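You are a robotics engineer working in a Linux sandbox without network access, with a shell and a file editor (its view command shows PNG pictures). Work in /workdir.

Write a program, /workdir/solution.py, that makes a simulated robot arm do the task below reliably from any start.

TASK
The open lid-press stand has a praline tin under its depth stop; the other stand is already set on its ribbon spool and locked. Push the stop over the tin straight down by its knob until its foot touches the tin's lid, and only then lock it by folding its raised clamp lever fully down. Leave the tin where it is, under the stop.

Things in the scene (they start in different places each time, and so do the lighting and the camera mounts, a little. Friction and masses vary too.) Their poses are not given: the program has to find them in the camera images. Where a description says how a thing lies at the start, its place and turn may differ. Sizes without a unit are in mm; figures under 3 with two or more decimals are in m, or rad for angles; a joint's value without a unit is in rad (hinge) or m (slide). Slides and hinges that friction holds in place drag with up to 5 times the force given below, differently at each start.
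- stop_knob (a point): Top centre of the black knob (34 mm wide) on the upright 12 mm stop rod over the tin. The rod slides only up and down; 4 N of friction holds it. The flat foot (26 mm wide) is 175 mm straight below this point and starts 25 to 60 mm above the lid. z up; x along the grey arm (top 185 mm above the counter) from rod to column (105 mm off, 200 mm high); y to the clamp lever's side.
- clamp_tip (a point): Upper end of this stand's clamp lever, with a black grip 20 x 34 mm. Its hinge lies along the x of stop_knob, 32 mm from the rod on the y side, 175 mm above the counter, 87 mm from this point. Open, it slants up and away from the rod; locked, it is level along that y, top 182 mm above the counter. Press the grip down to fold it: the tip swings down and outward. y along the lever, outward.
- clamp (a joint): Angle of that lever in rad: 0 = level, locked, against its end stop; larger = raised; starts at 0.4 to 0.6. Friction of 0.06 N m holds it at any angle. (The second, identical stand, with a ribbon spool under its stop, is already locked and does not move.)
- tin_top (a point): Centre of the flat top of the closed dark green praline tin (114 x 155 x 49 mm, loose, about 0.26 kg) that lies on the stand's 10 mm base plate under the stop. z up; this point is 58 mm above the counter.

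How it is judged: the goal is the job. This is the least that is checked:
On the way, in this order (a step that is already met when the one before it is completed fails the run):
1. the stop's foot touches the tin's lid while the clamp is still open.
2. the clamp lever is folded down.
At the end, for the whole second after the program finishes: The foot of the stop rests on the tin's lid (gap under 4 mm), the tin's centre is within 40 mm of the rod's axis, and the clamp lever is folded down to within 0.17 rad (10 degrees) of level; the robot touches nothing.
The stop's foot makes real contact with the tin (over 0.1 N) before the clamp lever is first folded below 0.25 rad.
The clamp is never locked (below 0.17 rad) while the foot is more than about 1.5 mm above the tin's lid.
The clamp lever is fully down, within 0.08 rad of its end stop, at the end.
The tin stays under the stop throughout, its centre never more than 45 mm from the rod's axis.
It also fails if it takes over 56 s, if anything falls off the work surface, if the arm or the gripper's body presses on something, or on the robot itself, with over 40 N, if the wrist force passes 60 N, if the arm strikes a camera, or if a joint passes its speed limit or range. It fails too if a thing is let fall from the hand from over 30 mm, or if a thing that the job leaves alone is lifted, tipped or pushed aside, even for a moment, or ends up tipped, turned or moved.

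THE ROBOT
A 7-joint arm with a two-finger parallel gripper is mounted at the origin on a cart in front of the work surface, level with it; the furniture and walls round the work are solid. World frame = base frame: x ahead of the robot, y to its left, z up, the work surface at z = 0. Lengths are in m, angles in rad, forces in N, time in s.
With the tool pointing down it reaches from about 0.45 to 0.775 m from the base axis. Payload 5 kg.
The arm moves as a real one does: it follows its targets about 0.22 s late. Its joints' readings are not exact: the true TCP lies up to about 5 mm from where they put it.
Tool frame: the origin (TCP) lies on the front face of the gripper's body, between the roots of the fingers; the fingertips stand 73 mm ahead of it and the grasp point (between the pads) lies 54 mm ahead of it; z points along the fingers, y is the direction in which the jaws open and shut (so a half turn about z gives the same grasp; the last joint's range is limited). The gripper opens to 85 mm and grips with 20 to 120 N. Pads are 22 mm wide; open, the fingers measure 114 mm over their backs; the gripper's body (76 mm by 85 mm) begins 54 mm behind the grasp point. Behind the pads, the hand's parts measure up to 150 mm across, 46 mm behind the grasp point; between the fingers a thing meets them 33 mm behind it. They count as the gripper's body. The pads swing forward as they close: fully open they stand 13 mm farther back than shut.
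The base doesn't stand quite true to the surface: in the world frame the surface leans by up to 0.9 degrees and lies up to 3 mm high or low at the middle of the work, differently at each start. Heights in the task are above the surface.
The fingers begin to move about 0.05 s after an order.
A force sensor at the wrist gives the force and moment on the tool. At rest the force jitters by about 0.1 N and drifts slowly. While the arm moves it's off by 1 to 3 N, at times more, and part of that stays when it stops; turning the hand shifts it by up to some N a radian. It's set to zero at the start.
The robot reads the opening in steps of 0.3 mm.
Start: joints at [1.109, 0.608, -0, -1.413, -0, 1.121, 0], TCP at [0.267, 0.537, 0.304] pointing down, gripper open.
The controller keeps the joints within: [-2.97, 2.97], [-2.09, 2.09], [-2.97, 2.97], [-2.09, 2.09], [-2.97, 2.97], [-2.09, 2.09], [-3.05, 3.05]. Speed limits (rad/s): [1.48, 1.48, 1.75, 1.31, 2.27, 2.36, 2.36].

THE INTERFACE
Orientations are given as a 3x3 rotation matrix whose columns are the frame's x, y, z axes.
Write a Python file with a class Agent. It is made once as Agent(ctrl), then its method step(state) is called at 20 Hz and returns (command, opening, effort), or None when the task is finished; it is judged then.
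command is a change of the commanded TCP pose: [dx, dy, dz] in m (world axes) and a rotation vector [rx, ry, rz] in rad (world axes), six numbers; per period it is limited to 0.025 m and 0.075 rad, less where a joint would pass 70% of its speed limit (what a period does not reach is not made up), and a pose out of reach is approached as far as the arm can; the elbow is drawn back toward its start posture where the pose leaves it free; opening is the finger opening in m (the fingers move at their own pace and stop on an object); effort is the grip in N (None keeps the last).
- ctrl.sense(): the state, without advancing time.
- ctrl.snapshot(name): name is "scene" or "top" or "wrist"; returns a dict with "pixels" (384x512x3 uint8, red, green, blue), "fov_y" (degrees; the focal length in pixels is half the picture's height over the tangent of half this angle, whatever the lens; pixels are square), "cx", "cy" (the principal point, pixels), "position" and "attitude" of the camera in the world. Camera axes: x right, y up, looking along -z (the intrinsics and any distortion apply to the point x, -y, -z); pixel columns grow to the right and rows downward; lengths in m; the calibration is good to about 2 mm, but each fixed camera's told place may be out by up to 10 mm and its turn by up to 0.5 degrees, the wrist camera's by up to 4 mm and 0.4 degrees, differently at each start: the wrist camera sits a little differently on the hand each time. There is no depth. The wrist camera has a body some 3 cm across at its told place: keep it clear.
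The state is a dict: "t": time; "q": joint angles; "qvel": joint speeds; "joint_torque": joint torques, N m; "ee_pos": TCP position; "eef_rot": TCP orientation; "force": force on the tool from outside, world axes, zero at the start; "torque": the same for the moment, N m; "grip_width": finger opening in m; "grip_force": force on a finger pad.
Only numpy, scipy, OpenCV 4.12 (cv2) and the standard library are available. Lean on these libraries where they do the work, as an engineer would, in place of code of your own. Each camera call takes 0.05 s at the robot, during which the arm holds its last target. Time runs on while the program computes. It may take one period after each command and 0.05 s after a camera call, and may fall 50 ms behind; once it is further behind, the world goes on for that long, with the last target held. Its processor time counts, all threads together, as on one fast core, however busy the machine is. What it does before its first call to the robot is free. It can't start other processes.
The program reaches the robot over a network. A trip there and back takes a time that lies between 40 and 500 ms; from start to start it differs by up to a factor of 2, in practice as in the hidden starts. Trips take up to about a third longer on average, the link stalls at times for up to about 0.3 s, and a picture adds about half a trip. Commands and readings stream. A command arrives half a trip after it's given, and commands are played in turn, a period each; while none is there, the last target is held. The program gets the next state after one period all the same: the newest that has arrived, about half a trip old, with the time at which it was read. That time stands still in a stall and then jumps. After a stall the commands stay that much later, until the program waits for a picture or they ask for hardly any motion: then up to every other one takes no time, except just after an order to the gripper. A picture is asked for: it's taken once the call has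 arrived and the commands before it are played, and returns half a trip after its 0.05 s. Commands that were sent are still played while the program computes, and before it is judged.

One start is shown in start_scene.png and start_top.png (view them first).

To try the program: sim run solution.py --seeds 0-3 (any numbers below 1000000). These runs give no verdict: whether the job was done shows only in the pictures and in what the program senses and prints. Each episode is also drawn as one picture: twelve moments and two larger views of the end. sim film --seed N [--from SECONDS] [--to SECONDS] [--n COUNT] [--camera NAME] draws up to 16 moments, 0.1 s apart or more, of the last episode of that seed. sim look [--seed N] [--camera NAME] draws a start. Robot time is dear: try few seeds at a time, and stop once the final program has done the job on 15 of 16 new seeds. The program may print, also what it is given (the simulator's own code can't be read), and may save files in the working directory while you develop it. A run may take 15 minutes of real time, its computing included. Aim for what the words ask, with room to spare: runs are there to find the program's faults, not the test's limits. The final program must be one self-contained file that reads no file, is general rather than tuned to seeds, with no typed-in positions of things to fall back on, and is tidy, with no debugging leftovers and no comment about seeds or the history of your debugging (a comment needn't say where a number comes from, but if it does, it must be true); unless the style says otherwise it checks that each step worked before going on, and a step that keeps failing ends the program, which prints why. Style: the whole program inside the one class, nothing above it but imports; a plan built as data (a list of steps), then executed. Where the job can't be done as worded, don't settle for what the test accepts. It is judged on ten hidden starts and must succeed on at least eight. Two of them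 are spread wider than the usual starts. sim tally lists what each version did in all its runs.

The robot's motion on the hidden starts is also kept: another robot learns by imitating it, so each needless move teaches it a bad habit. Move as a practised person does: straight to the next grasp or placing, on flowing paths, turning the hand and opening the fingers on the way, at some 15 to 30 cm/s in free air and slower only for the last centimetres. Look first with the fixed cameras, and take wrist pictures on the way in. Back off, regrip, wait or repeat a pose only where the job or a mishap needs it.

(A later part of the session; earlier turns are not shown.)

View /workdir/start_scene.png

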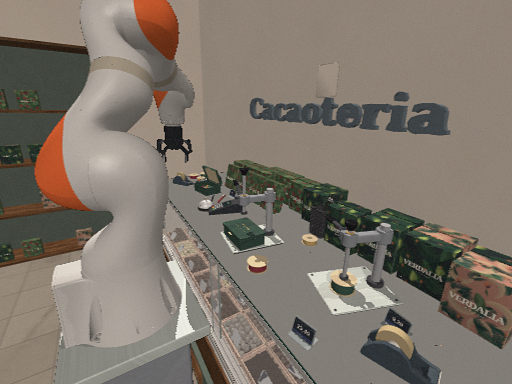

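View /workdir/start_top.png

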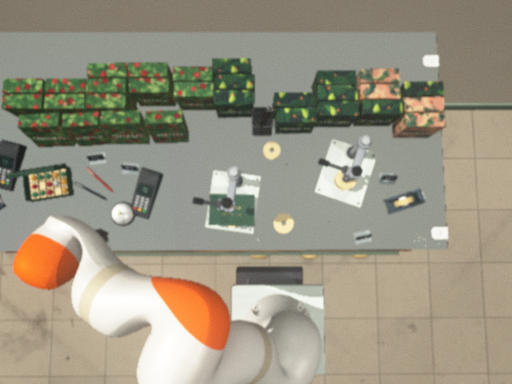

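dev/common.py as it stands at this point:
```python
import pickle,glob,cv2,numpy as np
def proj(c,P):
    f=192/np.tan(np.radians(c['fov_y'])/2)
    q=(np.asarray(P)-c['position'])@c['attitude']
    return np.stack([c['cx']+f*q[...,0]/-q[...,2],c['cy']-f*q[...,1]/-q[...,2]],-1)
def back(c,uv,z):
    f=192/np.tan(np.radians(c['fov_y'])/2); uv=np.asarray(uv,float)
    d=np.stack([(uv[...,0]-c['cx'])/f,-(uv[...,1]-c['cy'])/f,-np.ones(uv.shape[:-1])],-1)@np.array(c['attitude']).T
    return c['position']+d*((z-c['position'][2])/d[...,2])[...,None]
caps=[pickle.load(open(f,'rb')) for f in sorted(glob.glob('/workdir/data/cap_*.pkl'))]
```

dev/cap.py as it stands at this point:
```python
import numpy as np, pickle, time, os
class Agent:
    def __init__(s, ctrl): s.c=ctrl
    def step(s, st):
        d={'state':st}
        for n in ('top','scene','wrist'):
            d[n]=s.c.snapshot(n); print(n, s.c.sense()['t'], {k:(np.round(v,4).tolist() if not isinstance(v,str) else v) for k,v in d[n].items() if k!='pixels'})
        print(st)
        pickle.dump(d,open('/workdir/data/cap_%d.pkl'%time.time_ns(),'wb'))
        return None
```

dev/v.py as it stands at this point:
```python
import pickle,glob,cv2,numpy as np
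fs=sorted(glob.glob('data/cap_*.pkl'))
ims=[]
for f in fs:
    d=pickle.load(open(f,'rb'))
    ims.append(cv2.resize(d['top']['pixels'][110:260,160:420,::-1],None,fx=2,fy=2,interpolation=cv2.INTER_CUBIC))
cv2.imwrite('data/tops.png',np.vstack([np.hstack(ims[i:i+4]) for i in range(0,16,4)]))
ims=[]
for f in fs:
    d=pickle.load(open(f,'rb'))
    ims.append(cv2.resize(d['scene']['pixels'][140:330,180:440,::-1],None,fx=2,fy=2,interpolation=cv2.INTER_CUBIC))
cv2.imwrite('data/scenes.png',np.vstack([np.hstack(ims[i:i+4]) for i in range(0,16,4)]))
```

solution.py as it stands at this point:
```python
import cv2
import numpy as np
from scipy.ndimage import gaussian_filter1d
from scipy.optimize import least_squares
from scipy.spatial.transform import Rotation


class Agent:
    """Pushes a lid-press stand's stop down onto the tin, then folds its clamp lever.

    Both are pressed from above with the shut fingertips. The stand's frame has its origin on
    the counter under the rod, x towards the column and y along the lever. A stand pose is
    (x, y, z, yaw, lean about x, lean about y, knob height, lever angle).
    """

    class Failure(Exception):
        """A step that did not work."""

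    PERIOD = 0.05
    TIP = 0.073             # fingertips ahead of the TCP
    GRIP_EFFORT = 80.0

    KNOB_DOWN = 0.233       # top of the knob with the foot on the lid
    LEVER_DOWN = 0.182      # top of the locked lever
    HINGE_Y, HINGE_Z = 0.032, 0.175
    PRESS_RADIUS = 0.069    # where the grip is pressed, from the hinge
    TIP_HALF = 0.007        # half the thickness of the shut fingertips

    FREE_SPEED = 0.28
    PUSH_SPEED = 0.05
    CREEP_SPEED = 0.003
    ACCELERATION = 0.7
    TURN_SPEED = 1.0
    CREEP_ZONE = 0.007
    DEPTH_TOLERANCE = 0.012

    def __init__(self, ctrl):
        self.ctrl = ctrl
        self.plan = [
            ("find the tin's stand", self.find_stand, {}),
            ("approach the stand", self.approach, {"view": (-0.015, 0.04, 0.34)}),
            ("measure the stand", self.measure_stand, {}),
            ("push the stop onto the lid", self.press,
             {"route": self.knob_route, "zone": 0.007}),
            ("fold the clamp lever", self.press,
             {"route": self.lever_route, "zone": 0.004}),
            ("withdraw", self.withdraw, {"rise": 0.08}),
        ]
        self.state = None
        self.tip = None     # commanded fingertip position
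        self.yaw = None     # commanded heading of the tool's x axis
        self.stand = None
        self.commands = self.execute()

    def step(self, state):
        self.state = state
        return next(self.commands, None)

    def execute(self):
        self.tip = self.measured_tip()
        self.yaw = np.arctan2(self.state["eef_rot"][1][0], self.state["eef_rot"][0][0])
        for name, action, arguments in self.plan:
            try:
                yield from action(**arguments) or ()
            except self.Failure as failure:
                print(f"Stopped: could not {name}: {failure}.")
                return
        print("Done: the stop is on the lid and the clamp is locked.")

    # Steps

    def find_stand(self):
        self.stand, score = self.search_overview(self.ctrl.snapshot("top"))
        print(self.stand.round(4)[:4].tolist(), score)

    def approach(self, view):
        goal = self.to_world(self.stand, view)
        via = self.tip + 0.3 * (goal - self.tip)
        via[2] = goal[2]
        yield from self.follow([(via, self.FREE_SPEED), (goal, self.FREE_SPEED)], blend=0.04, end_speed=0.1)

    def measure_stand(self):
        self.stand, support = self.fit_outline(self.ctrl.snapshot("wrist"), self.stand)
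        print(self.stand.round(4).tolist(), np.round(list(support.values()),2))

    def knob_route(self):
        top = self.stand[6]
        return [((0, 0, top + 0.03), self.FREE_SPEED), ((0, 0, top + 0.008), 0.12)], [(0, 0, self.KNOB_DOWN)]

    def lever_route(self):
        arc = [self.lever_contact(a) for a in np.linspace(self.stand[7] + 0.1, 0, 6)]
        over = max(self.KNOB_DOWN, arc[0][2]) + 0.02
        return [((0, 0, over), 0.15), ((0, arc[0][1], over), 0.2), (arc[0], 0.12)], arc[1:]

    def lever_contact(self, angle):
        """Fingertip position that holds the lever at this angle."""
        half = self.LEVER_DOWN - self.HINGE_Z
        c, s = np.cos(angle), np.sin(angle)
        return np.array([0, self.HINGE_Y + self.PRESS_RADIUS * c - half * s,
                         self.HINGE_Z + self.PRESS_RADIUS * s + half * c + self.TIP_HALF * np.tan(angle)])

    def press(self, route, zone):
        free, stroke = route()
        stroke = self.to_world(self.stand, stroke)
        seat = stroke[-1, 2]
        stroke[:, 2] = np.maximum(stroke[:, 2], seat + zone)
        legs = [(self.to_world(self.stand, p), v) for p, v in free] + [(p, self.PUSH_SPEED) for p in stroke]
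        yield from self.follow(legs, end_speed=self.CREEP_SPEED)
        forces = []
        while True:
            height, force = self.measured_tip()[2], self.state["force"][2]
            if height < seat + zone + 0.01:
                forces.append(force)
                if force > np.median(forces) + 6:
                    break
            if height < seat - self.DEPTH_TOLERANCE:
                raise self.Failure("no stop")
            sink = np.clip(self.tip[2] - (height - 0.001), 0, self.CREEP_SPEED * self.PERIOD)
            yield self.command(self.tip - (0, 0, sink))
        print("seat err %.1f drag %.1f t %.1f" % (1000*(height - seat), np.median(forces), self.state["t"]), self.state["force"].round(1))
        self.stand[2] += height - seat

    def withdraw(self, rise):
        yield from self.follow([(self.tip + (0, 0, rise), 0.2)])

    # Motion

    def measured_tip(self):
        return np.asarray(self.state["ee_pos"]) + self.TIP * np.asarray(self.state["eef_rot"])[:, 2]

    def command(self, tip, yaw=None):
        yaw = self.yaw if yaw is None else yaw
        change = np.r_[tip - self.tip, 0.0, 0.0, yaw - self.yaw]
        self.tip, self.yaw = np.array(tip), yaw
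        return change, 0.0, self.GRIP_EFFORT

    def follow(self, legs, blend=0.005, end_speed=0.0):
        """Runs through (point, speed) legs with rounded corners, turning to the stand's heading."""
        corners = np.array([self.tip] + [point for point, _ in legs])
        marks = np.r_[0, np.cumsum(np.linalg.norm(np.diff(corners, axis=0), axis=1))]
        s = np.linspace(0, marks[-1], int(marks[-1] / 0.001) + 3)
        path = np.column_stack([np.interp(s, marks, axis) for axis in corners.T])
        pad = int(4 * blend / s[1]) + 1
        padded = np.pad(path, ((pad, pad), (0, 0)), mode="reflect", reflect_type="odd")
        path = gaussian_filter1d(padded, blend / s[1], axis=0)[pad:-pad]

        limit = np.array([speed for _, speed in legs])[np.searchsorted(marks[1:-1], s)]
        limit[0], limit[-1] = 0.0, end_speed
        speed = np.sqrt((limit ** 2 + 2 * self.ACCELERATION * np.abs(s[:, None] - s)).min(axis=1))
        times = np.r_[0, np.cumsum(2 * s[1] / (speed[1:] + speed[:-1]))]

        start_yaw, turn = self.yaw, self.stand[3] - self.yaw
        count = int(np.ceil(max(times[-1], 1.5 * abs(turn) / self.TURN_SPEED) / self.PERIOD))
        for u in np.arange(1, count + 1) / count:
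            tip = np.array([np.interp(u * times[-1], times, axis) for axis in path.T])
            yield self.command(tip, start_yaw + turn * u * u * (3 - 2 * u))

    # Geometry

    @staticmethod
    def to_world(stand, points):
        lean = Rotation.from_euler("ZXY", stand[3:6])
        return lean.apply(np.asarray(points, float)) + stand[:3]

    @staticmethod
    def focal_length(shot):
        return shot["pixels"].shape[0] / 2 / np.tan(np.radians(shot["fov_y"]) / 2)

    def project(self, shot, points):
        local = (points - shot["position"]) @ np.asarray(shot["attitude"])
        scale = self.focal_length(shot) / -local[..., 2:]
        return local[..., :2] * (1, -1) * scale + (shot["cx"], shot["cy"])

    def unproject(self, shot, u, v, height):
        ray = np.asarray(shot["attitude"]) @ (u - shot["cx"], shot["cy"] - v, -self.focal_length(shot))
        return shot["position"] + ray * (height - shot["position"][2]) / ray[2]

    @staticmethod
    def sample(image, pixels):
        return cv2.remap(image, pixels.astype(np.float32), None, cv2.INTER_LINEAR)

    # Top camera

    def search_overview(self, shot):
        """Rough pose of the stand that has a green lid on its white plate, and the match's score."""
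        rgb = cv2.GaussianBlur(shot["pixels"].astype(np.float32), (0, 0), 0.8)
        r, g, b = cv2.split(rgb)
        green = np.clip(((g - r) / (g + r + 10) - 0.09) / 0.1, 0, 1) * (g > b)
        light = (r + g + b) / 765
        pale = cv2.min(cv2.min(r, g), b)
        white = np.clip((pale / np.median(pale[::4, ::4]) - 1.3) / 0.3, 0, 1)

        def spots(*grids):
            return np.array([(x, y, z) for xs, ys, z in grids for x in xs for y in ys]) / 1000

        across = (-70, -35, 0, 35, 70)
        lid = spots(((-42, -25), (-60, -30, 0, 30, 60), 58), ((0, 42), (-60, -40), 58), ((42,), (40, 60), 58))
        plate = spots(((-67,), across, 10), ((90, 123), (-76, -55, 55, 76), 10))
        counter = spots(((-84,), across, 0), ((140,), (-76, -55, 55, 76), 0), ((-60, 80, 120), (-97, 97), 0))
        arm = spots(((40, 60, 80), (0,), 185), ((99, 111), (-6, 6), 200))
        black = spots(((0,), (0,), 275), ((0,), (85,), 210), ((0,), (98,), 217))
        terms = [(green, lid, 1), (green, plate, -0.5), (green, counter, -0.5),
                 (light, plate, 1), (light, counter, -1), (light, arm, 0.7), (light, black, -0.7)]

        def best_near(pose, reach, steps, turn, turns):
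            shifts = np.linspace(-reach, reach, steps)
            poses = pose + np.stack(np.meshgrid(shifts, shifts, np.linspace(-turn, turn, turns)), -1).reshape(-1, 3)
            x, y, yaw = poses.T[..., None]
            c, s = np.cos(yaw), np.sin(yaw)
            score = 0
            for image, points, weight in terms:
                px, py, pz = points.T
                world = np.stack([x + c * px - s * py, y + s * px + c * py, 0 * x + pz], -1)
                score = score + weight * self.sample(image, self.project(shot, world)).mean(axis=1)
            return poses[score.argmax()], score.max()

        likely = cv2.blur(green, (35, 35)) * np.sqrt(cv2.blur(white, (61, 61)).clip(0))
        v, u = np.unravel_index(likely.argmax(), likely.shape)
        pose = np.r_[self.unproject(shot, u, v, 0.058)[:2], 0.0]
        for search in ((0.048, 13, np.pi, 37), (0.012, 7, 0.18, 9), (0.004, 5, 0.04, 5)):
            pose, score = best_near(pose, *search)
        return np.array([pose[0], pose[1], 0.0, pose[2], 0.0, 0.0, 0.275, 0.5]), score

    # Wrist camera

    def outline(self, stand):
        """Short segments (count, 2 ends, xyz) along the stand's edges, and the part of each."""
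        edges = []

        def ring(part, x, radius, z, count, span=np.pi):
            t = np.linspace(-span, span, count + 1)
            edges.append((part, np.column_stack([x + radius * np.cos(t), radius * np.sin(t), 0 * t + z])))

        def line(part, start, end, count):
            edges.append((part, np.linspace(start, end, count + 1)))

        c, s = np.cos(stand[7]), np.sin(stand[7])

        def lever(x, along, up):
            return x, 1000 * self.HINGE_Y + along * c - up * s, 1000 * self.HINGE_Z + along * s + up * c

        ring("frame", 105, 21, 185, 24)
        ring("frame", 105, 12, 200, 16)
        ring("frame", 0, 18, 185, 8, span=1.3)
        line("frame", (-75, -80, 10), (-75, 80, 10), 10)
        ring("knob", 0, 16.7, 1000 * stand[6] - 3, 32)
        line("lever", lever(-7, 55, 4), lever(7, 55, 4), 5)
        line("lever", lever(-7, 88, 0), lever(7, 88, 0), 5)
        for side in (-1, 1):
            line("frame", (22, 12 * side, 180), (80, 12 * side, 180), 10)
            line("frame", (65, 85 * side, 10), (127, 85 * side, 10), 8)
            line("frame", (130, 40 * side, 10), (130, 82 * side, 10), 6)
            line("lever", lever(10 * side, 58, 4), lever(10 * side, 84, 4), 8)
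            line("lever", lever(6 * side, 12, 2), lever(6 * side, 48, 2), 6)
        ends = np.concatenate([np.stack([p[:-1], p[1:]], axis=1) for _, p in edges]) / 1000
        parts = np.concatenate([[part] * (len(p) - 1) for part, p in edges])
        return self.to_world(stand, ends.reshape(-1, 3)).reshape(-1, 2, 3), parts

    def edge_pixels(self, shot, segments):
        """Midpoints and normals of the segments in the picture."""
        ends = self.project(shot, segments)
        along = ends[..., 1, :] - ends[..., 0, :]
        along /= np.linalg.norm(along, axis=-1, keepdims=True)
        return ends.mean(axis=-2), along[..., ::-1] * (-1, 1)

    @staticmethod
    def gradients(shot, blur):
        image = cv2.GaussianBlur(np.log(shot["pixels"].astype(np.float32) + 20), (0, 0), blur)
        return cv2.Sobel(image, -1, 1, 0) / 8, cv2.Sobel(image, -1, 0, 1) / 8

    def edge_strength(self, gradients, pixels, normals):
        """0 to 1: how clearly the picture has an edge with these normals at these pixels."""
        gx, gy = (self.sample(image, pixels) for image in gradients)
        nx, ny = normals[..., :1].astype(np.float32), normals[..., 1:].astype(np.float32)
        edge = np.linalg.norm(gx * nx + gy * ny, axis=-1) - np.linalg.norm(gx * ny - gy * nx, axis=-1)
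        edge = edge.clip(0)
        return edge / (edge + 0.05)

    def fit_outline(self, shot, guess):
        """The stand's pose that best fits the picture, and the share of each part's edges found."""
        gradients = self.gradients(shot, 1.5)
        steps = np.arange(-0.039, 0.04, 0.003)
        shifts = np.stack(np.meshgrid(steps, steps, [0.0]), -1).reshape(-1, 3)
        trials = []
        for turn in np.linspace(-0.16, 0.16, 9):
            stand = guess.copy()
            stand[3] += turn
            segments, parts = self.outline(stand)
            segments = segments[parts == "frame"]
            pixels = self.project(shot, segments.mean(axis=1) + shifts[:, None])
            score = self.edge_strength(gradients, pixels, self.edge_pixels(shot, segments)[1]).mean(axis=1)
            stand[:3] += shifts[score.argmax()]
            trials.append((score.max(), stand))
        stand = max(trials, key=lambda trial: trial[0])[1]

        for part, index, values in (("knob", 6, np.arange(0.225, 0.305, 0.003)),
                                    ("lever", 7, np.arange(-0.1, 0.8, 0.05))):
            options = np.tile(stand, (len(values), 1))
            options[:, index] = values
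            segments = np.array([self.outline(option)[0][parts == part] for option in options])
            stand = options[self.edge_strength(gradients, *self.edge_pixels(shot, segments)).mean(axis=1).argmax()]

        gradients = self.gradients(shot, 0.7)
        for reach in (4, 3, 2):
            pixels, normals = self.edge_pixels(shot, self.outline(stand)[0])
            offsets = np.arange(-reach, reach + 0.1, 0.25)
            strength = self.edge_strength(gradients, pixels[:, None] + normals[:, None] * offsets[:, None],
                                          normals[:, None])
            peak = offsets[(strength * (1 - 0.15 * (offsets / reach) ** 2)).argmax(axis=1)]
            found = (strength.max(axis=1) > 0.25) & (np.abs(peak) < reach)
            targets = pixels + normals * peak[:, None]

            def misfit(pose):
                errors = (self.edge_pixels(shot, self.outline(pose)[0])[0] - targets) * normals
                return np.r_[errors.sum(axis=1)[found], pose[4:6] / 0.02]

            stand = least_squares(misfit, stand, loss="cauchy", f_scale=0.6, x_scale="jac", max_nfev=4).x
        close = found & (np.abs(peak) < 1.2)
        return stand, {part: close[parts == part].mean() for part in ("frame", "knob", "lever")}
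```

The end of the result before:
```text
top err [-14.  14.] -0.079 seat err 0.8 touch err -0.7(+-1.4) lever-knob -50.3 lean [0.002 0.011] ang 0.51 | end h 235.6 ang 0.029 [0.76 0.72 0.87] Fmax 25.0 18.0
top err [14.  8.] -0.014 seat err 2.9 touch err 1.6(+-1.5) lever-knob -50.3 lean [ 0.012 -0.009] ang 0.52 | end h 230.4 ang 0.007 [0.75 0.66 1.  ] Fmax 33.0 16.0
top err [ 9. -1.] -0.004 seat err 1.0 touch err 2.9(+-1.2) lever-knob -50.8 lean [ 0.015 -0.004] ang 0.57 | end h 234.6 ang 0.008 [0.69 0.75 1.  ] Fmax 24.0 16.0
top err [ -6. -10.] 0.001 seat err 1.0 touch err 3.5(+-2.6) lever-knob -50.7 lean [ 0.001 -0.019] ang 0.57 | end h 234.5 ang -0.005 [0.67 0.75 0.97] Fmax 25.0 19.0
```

```bash
cd /workdir; cat > dev/cap.py <<'E'
import pickle, time
class Agent:
    def __init__(s, ctrl): s.c=ctrl
    def step(s, st):
        pickle.dump({'top':s.c.snapshot('top')},open('/workdir/data/cap_%d.pkl'%time.time_ns(),'wb'))
E
sim run dev/cap.py --seeds 16-39 | tail -1
python3 - <<'E'
s=open('solution.py').read()
a=s.index("        likely = cv2.blur"); b=s.index("    # Wrist camera")
s=s[:a]+'''        # Candidates: tin-sized green patches within reach that stand apart from other green.
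        likely = cv2.blur(green, (35, 35)) - cv2.blur(green, (75, 75)) + 0.5 * cv2.blur(white, (61, 61))
        rows, columns = np.indices(green.shape)[:, ::2, ::2]
        places = self.unproject(shot, columns, rows, self.LID)[..., :2]
        reach = np.linalg.norm(places, axis=-1)
        likely = np.where((reach > 0.3) & (reach < 0.8), likely[::2, ::2], -1).ravel()
        places = places.reshape(-1, 2)
        matches = []
        for _ in range(3):
            place = places[likely.argmax()]
            likely[np.abs(places - place).max(axis=1) < 0.1] = -1
            pose = np.r_[place, 0.0]
            for search in ((0.048, 9, np.pi, 37), (0.014, 7, 0.2, 9), (0.004, 5, 0.04, 5)):
                pose, score = best_near(pose, *search)
            matches.append((score, pose))
        self.matches = matches
        score, (x, y, yaw) = max(matches, key=lambda match: match[0])
        return np.array([x, y, 0.0, yaw, 0.0, 0.0, 0.275, 0.5]), score

'''+s[b:]
s=s.replace('''        ray = np.asarray(shot["attitude"]) @ (u - shot["cx"], shot["cy"] - v, -self.focal_length(shot))
        return shot["position"] + ray * (height - shot["position"][2]) / ray[2]''','''        rays = np.stack([u - shot["cx"], shot["cy"] - v, np.full(u.shape, -self.focal_length(shot))], -1)
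        rays = rays @ np.asarray(shot["attitude"]).T
        return shot["position"] + rays * (height - shot["position"][2]) / rays[..., 2:]''').replace("    KNOB_DOWN =","    LID = 0.058\n    KNOB_DOWN =")
open('solution.py','w').write(s)
E
cat > dev/t2.py <<'E'
from common import *
import sys,time;sys.path.insert(0,'/workdir')
from solution import Agent
A=Agent(None);ims=[]
for i,d in enumerate(caps):
    c=d['top'];t=time.process_time();v,s=A.search_overview(c);t=time.process_time()-t
    lev=A.to_world(v,[0,.101,.18]);sc=np.round([m[0] for m in getattr(A,'matches',[])],2)
    m=np.zeros((384,512),np.float32);cv2.circle(m,tuple(np.int32(proj(c,A.to_world(v,[.03,0,.05])))),48,1,-1)
    p=c['pixels'].astype(np.float32);cn=np.median(p[110:240,160:420].reshape(-1,3),0)
    iscounter=(np.abs(p-cn).max(2)<22)
    c2=dict(c);c2['pixels']=(p*(1-.45*(m*~iscounter)[...,None])).astype(np.uint8)
    v2,s2=A.search_overview(c2)
    print(i,v[[0,1,3]].round(3),sc,'r %.3f'%np.hypot(*lev[:2]),'t %.2f'%t,'| shade',(v2-v)[[0,1,3]].round(3),np.round([m[0] for m in getattr(A,'matches',[])],2))
    im=cv2.resize(c['pixels'][...,::-1],None,fx=1.5,fy=1.5,interpolation=cv2.INTER_CUBIC)
    for q in proj(c,A.outline(v)[0].mean(1)): im[int(q[1]*1.5+.75),int(q[0]*1.5+.75)]=(0,0,255)
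    ims.append(im[165:390,210:630])
cv2.imwrite('data/tops.png',np.vstack([np.hstack(ims[i:i+5]) for i in range(0,40,5)]))
E
python3 dev/t2.py
```

View /workdir/data/tops.png

```text
24 run
0 [-0.085  0.325  1.521] [0.92 0.92 0.42] r 0.379 t 0.06 | shade [ 0.541 -0.153 -2.149] [0.43 1.49 0.74]
Traceback (most recent call last):
  File "/workdir/dev/t2.py", line 15, in <module>
    for q in proj(c,A.outline(v)[0].mean(1)): im[int(q[1]*1.5+.75),int(q[0]*1.5+.75)]=(0,0,255)
                                              ~~^^^^^^^^^^^^^^^^^^^^^^^^^^^^^^^^^^^^^
IndexError: index 576 is out of bounds for axis 0 with size 576
```

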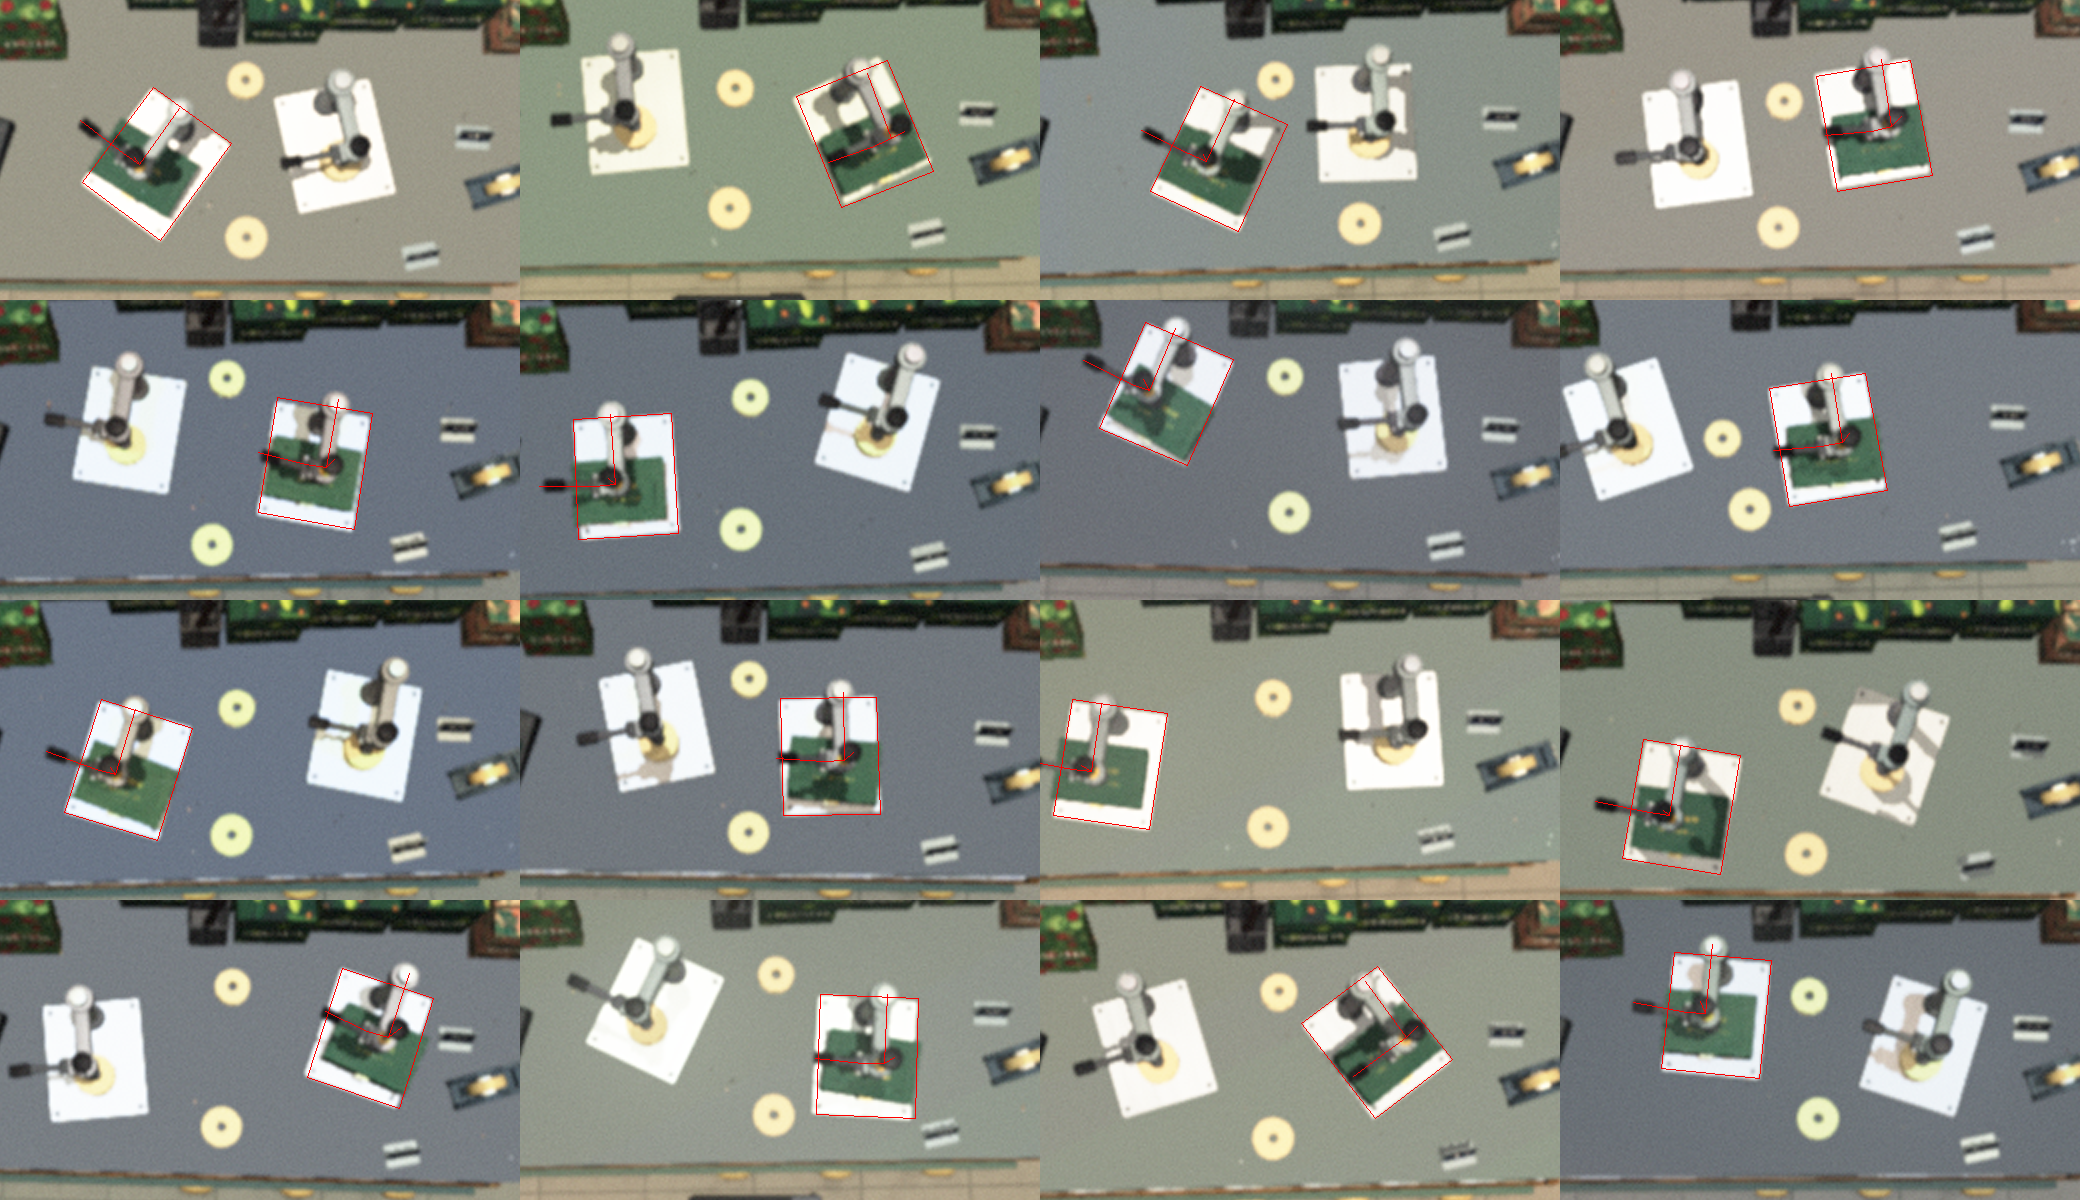

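```bash
cd /workdir; python3 - <<'E'
s=open('solution.py').read()
s=s.replace("likely = cv2.blur(green, (35, 35)) - cv2.blur(green, (75, 75)) + 0.5 * cv2.blur(white, (61, 61))","likely = (cv2.blur(green, (35, 35)) - cv2.blur(green, (75, 75))) * (0.15 + cv2.blur(white, (61, 61)))")
s=s.replace('''            score = 0
            for image, points, weight in terms:
                px, py, pz = points.T
                world = np.stack([x + c * px - s * py, y + s * px + c * py, 0 * x + pz], -1)
                score = score + weight * self.sample(image, self.project(shot, world)).mean(axis=1)
''','''
            def mean(image, points):
                px, py, pz = points.T
                world = np.stack([x + c * px - s * py, y + s * px + c * py, 0 * x + pz], -1)
                return self.sample(image, self.project(shot, world)).mean(axis=1)

            tin = mean(green, lid) - 0.5 * (mean(green, plate) + mean(green, counter))
            frame = mean(light, plate) - mean(light, counter) + 0.7 * (mean(light, arm) - mean(light, black))
            score = np.sqrt(tin.clip(0)) * (0.2 + frame)
''')
a=s.index("        terms = [");b=s.index("        def best_near")
s=s[:a]+"\n"+s[b:]
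open('solution.py','w').write(s)
E
python3 dev/t2.py
```

View /workdir/data/tops.png

```text
0 [ 0.456  0.174 -0.628] [0.85 0.3  0.34] r 0.575 t 0.06 | shade [ 0.007 -0.003  0.125] [0.3  0.39 0.34]
1 [ 0.454 -0.192  0.349] [0.34 0.64 0.35] r 0.430 t 0.05 | shade [0.37  0.018 0.319] [0.34 0.35 0.32]
2 [ 0.447  0.119 -0.454] [0.85 0.33 0.31] r 0.534 t 0.05 | shade [-0.003 -0.006  0.005] [0.33 0.37 0.31]
3 [ 0.488 -0.142  0.155] [0.77 0.34 0.33] r 0.474 t 0.05 | shade [-0.003 -0.007 -0.055] [0.32 0.38 0.33]
4 [ 0.434 -0.133 -0.195] [0.91 0.28 0.32] r 0.455 t 0.05 | shade [ 0.001 -0.002  0.02 ] [0.28 0.41 0.32]
5 [0.432 0.221 0.03 ] [1.11 0.3  0.32] r 0.536 t 0.05 | shade [-0.     0.001  0.01 ] [0.3  0.32 0.49]
6 [ 0.546  0.204 -0.379] [0.68 0.29 0.28] r 0.654 t 0.05 | shade [-0.006  0.002 -0.075] [0.29 0.33 0.28]
7 [ 0.463 -0.084  0.155] [1.   0.31 0.4 ] r 0.448 t 0.05 | shade [-0.002  0.001  0.   ] [0.31 0.44 0.32]
8 [ 0.436  0.186 -0.329] [0.93 0.27 0.31] r 0.547 t 0.05 | shade [-0.001  0.     0.   ] [0.27 0.41 0.31]
9 [ 0.459 -0.106  0.02 ] [0.9  0.29 0.41] r 0.457 t 0.05 | shade [-0.006 -0.007 -0.07 ] [0.29 0.41 0.32]
10 [ 0.437  0.278 -0.145] [0.33 0.32 0.42] r 0.589 t 0.05 | shade [ 0.363 -0.389  0.648] [0.33 0.32 0.25]
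11 [ 0.367  0.209 -0.145] [0.85 0.3  0.34] r 0.491 t 0.05 | shade [ 0.    -0.002  0.02 ] [0.3  0.34 0.35]
12 [ 0.491 -0.227 -0.299] [0.99 0.32 0.31] r 0.537 t 0.05 | shade [ 0.   -0.    0.03] [0.32 0.44 0.31]
13 [ 0.43  -0.172 -0.07 ] [0.65 0.27 0.25] r 0.443 t 0.05 | shade [ 0.377 -0.021  0.439] [0.27 0.29 0.31]
14 [ 0.49  -0.177  0.618] [0.7  0.32 0.33] r 0.442 t 0.05 | shade [ 0.308 -0.009 -0.269] [0.32 0.33 0.27]
15 [ 0.519  0.159 -0.095] [0.8  0.25 0.31] r 0.589 t 0.05 | shade [0.002 0.    0.015] [0.25 0.35 0.31]
16 [ 0.491 -0.096 -0.155] [0.77 0.32 0.31] r 0.507 t 0.05 | shade [-0.007 -0.009 -0.02 ] [0.32 0.34 0.32]
17 [ 0.481  0.199 -0.155] [0.25 0.49 0.31] r 0.579 t 0.05 | shade [ 0.342 -0.384  0.803] [0.25 0.31 0.22]
18 [ 0.539 -0.185  0.02 ] [0.81 0.34 0.3 ] r 0.544 t 0.05 | shade [0.    0.002 0.03 ] [0.32 0.34 0.3 ]
19 [ 0.438 -0.225 -0.175] [1.   0.3  0.33] r 0.472 t 0.05 | shade [-0. -0.  0.] [0.3  0.44 0.33]
20 [ 0.737 -0.086  0.379] [0.33 0.32 0.25] r 0.699 t 0.05 | shade [0. 0. 0.] [0.36 0.34 0.27]
21 [ 0.555  0.21  -0.598] [0.57 0.32 0.32] r 0.679 t 0.05 | shade [ 0.269 -0.407  0.833] [0.32 0.32 0.23]
22 [0.439 0.223 0.095] [0.68 0.34 0.3 ] r 0.538 t 0.05 | shade [ 0.26  -0.304  2.913] [0.34 0.33 0.3 ]
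23 [ 0.441 -0.169 -0.05 ] [0.95 0.28 0.32] r 0.451 t 0.05 | shade [0.   0.   0.02] [0.28 0.32 0.42]
24 [0.429 0.283 0.095] [0.75 0.29 0.33] r 0.568 t 0.05 | shade [-0.004  0.009  0.035] [0.29 0.33 0.34]
25 [ 0.478 -0.2    0.349] [0.85 0.28 0.33] r 0.455 t 0.05 | shade [ 0.003 -0.003  0.03 ] [0.28 0.33 0.4 ]
26 [0.442 0.192 0.03 ] [0.32 0.47 0.31] r 0.528 t 0.05 | shade [ 0.346 -0.304  0.444] [0.32 0.31 0.24]
27 [ 0.513 -0.229  0.195] [0.81 0.32 0.34] r 0.511 t 0.05 | shade [0.001 0.006 0.03 ] [0.32 0.36 0.34]
28 [ 0.395  0.203 -0.245] [0.81 0.35 0.33] r 0.516 t 0.05 | shade [ 0.398 -0.309  0.698] [0.35 0.33 0.32]
29 [ 0.471  0.166 -0.225] [1.02 0.31 0.32] r 0.560 t 0.05 | shade [ 0.    -0.003  0.03 ] [0.31 0.44 0.32]
30 [ 0.45   0.279 -0.05 ] [0.64 0.33 0.35] r 0.592 t 0.05 | shade [ 0.379 -0.472  0.703] [0.33 0.35 0.3 ]
31 [ 0.511 -0.198  0.125] [0.85 0.3  0.32] r 0.508 t 0.05 | shade [-0.002 -0.004  0.   ] [0.3  0.39 0.33]
32 [ 0.462 -0.118 -0.419] [1.17 0.29 0.32] r 0.504 t 0.05 | shade [-0.001 -0.001 -0.005] [0.31 0.55 0.32]
33 [ 0.499 -0.164  0.105] [1.01 0.37 0.42] r 0.492 t 0.05 | shade [-0.002  0.    -0.005] [0.34 0.46 0.32]
34 [ 0.527 -0.231 -0.05 ] [0.54 0.29 0.34] r 0.548 t 0.05 | shade [0.284 0.027 0.295] [0.3  0.31 0.24]
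35 [0.399 0.248 0.319] [0.61 0.29 0.28] r 0.503 t 0.05 | shade [ 0.392 -0.371  0.125] [0.29 0.28 0.21]
36 [ 0.516  0.138 -0.105] [0.67 0.31 0.3 ] r 0.578 t 0.05 | shade [ 0.277 -0.252  0.558] [0.31 0.3  0.29]
37 [ 0.517 -0.208 -0.349] [0.94 0.3  0.32] r 0.563 t 0.05 | shade [-0.002 -0.     0.   ] [0.3  0.41 0.31]
38 [0.422 0.261 0.319] [0.84 0.3  0.28] r 0.529 t 0.05 | shade [-0.     0.001  0.   ] [0.3  0.37 0.28]
39 [ 0.503 -0.232  0.379] [0.84 0.3  0.33] r 0.486 t 0.05 | shade [-0.    -0.004  0.   ] [0.3  0.42 0.33]
```

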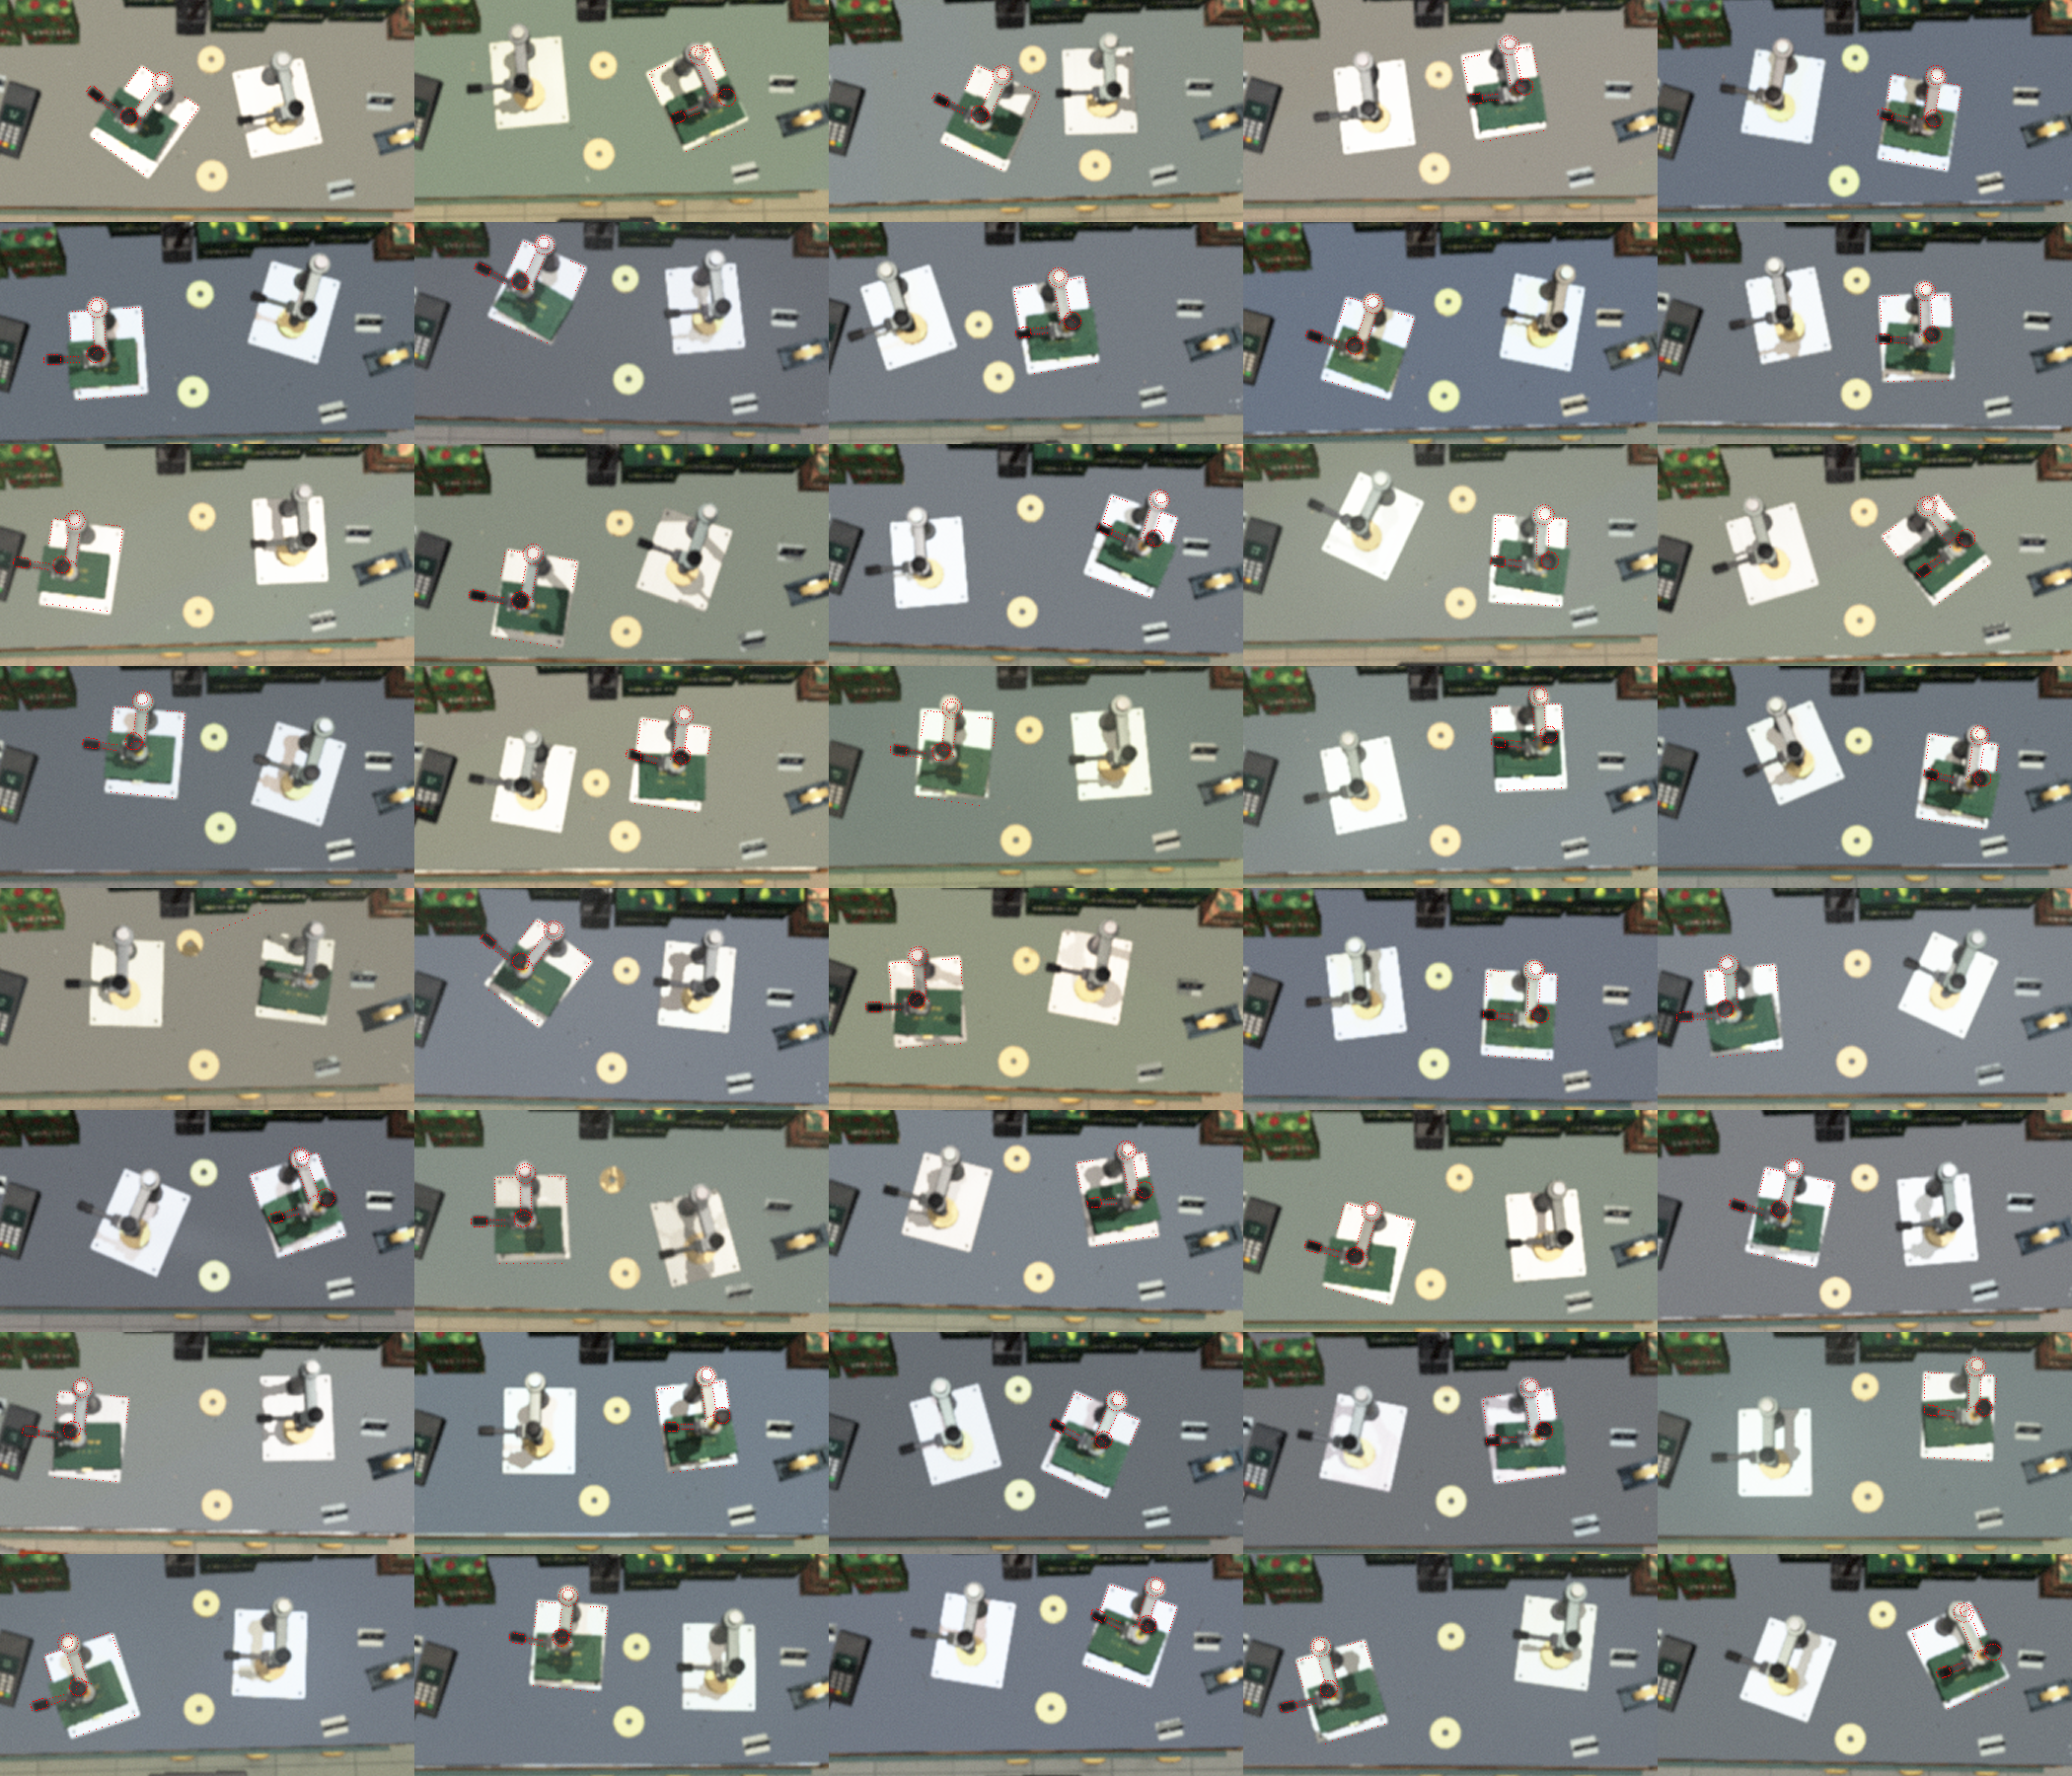

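```bash
cd /workdir; cat > dev/t3.py <<'E'
from common import *
import sys,time;sys.path.insert(0,'/workdir')
from solution import Agent
A=Agent(None);T=[]
for i,d in enumerate(caps):
    c=d['top'];v,s=A.search_overview(c)
    if i==20: v[:2]=back(c,((1955-1658+0)*0+ (295*1.0135+210)/1.5,((975-888)*1.0135+165)/1.5),.058)[:2]; v[3]=-.08
    T.append(v)
    P=np.array([(x,y,58) for x in(-42,-30,30,42) for y in range(-60,61,10)])*1e-3
    uv=np.int32(proj(c,A.to_world(v,P))+.5);L=np.median(c['pixels'][uv[:,1],uv[:,0]],0)
    C=np.median(c['pixels'][110:240,160:420].reshape(-1,3),0)
    f=lambda p:(round((p[1]-p[0])/(p[1]+p[0]+10),2),round((2*p[1]-p[0]-p[2])/(p.sum()+10),2))
    print(i,L,C,*f(L),'|',*f(C),'|',round(L[0]/C[0],2))
np.save('data/truth.npy',T)
E
python3 dev/t3.py
```

```text
0 [ 76.  110.5  87.5] [155. 152. 136.] 0.18 0.2 | -0.01 0.03 | 0.49
1 [ 74. 105.  78.] [141. 153. 130.] 0.16 0.22 | 0.04 0.08 | 0.52
2 [ 70.  103.5  79. ] [138. 145. 139.] 0.18 0.22 | 0.02 0.03 | 0.51
3 [ 78. 112.  91.] [155. 151. 140.] 0.17 0.19 | -0.01 0.02 | 0.5
4 [ 79.5 113.   85. ] [106. 115. 127.] 0.17 0.21 | 0.04 -0.01 | 0.75
5 [ 77.5 113.   87. ] [105. 113. 121.] 0.18 0.21 | 0.04 0.0 | 0.74
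6 [ 80.5 109.5  91. ] [109. 114. 120.] 0.14 0.16 | 0.02 -0.0 | 0.74
7 [ 72.5 105.   83.5] [117. 123. 130.] 0.17 0.2 | 0.02 -0.0 | 0.62
8 [ 82.5 116.   84. ] [107. 118. 134.] 0.16 0.22 | 0.05 -0.01 | 0.77
9 [68.5 95.5 78. ] [113. 120. 126.] 0.16 0.18 | 0.03 0.0 | 0.61
10 [ 90.  115.   92.5] [149. 154. 139.] 0.12 0.15 | 0.02 0.04 | 0.6
11 [66.5 95.  76. ] [135. 142. 128.] 0.17 0.19 | 0.02 0.05 | 0.49
12 [ 74.5 108.   87. ] [120. 126. 131.] 0.17 0.19 | 0.02 0.0 | 0.62
13 [ 85.5 115.5  94.5] [148. 153. 142.] 0.14 0.17 | 0.02 0.04 | 0.58
14 [ 71.5 103.   81. ] [149. 153. 138.] 0.17 0.2 | 0.01 0.04 | 0.48
15 [ 84. 114.  93.] [107. 114. 119.] 0.14 0.17 | 0.03 0.01 | 0.79
16 [ 75.  106.5  82.5] [153. 153. 135.] 0.16 0.2 | 0.0 0.04 | 0.49
17 [ 83.  110.5  82.5] [125. 136. 125.] 0.14 0.19 | 0.04 0.06 | 0.66
18 [ 72.5 104.   81. ] [132. 141. 139.] 0.17 0.2 | 0.03 0.03 | 0.55
19 [ 66.5 101.   78. ] [111. 119. 127.] 0.19 0.23 | 0.03 0.0 | 0.6
20 [117.5 126.5 110. ] [146. 143. 129.] 0.04 0.07 | -0.01 0.03 | 0.8
21 [ 82. 111.  92.] [125. 131. 139.] 0.14 0.16 | 0.02 -0.0 | 0.66
22 [69.  97.5 75. ] [145. 149. 128.] 0.16 0.2 | 0.01 0.06 | 0.48
23 [ 75.  107.5  82.5] [111. 118. 129.] 0.17 0.21 | 0.03 -0.01 | 0.68
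24 [ 76. 110.  91.] [128. 134. 141.] 0.17 0.18 | 0.02 -0.0 | 0.59
25 [ 70.  100.5  80. ] [106. 111. 118.] 0.17 0.2 | 0.02 -0.01 | 0.66
26 [71.5 92.  75.5] [135. 144. 135.] 0.12 0.15 | 0.03 0.04 | 0.53
27 [ 69. 101.  79.] [125. 132. 139.] 0.18 0.21 | 0.03 0.0 | 0.55
28 [ 78.  108.5  83. ] [137. 146. 133.] 0.16 0.2 | 0.03 0.05 | 0.57
29 [65.  98.5 81. ] [125. 128. 131.] 0.19 0.2 | 0.01 0.0 | 0.52
30 [ 75.  104.   86.5] [143. 148. 146.] 0.15 0.17 | 0.02 0.02 | 0.52
31 [ 77.  101.   82.5] [118. 129. 138.] 0.13 0.16 | 0.04 0.01 | 0.65
32 [ 74.5 110.5  90. ] [105. 111. 116.] 0.18 0.2 | 0.03 0.0 | 0.71
33 [ 68.  103.   85.5] [113. 117. 120.] 0.19 0.2 | 0.02 0.0 | 0.6
34 [ 86.5 111.5  89.5] [126. 138. 136.] 0.12 0.16 | 0.04 0.03 | 0.69
35 [ 79. 105.  87.] [117. 126. 134.] 0.13 0.16 | 0.04 0.0 | 0.68
36 [ 77.  103.5  81. ] [113. 122. 131.] 0.14 0.18 | 0.04 0.0 | 0.68
37 [ 74. 105.  82.] [113. 121. 132.] 0.16 0.2 | 0.03 -0.01 | 0.65
38 [ 77. 110.  88.] [114. 121. 128.] 0.17 0.19 | 0.03 0.0 | 0.68
39 [ 70.  105.   81.5] [115. 121. 126.] 0.19 0.22 | 0.02 0.0 | 0.61
```

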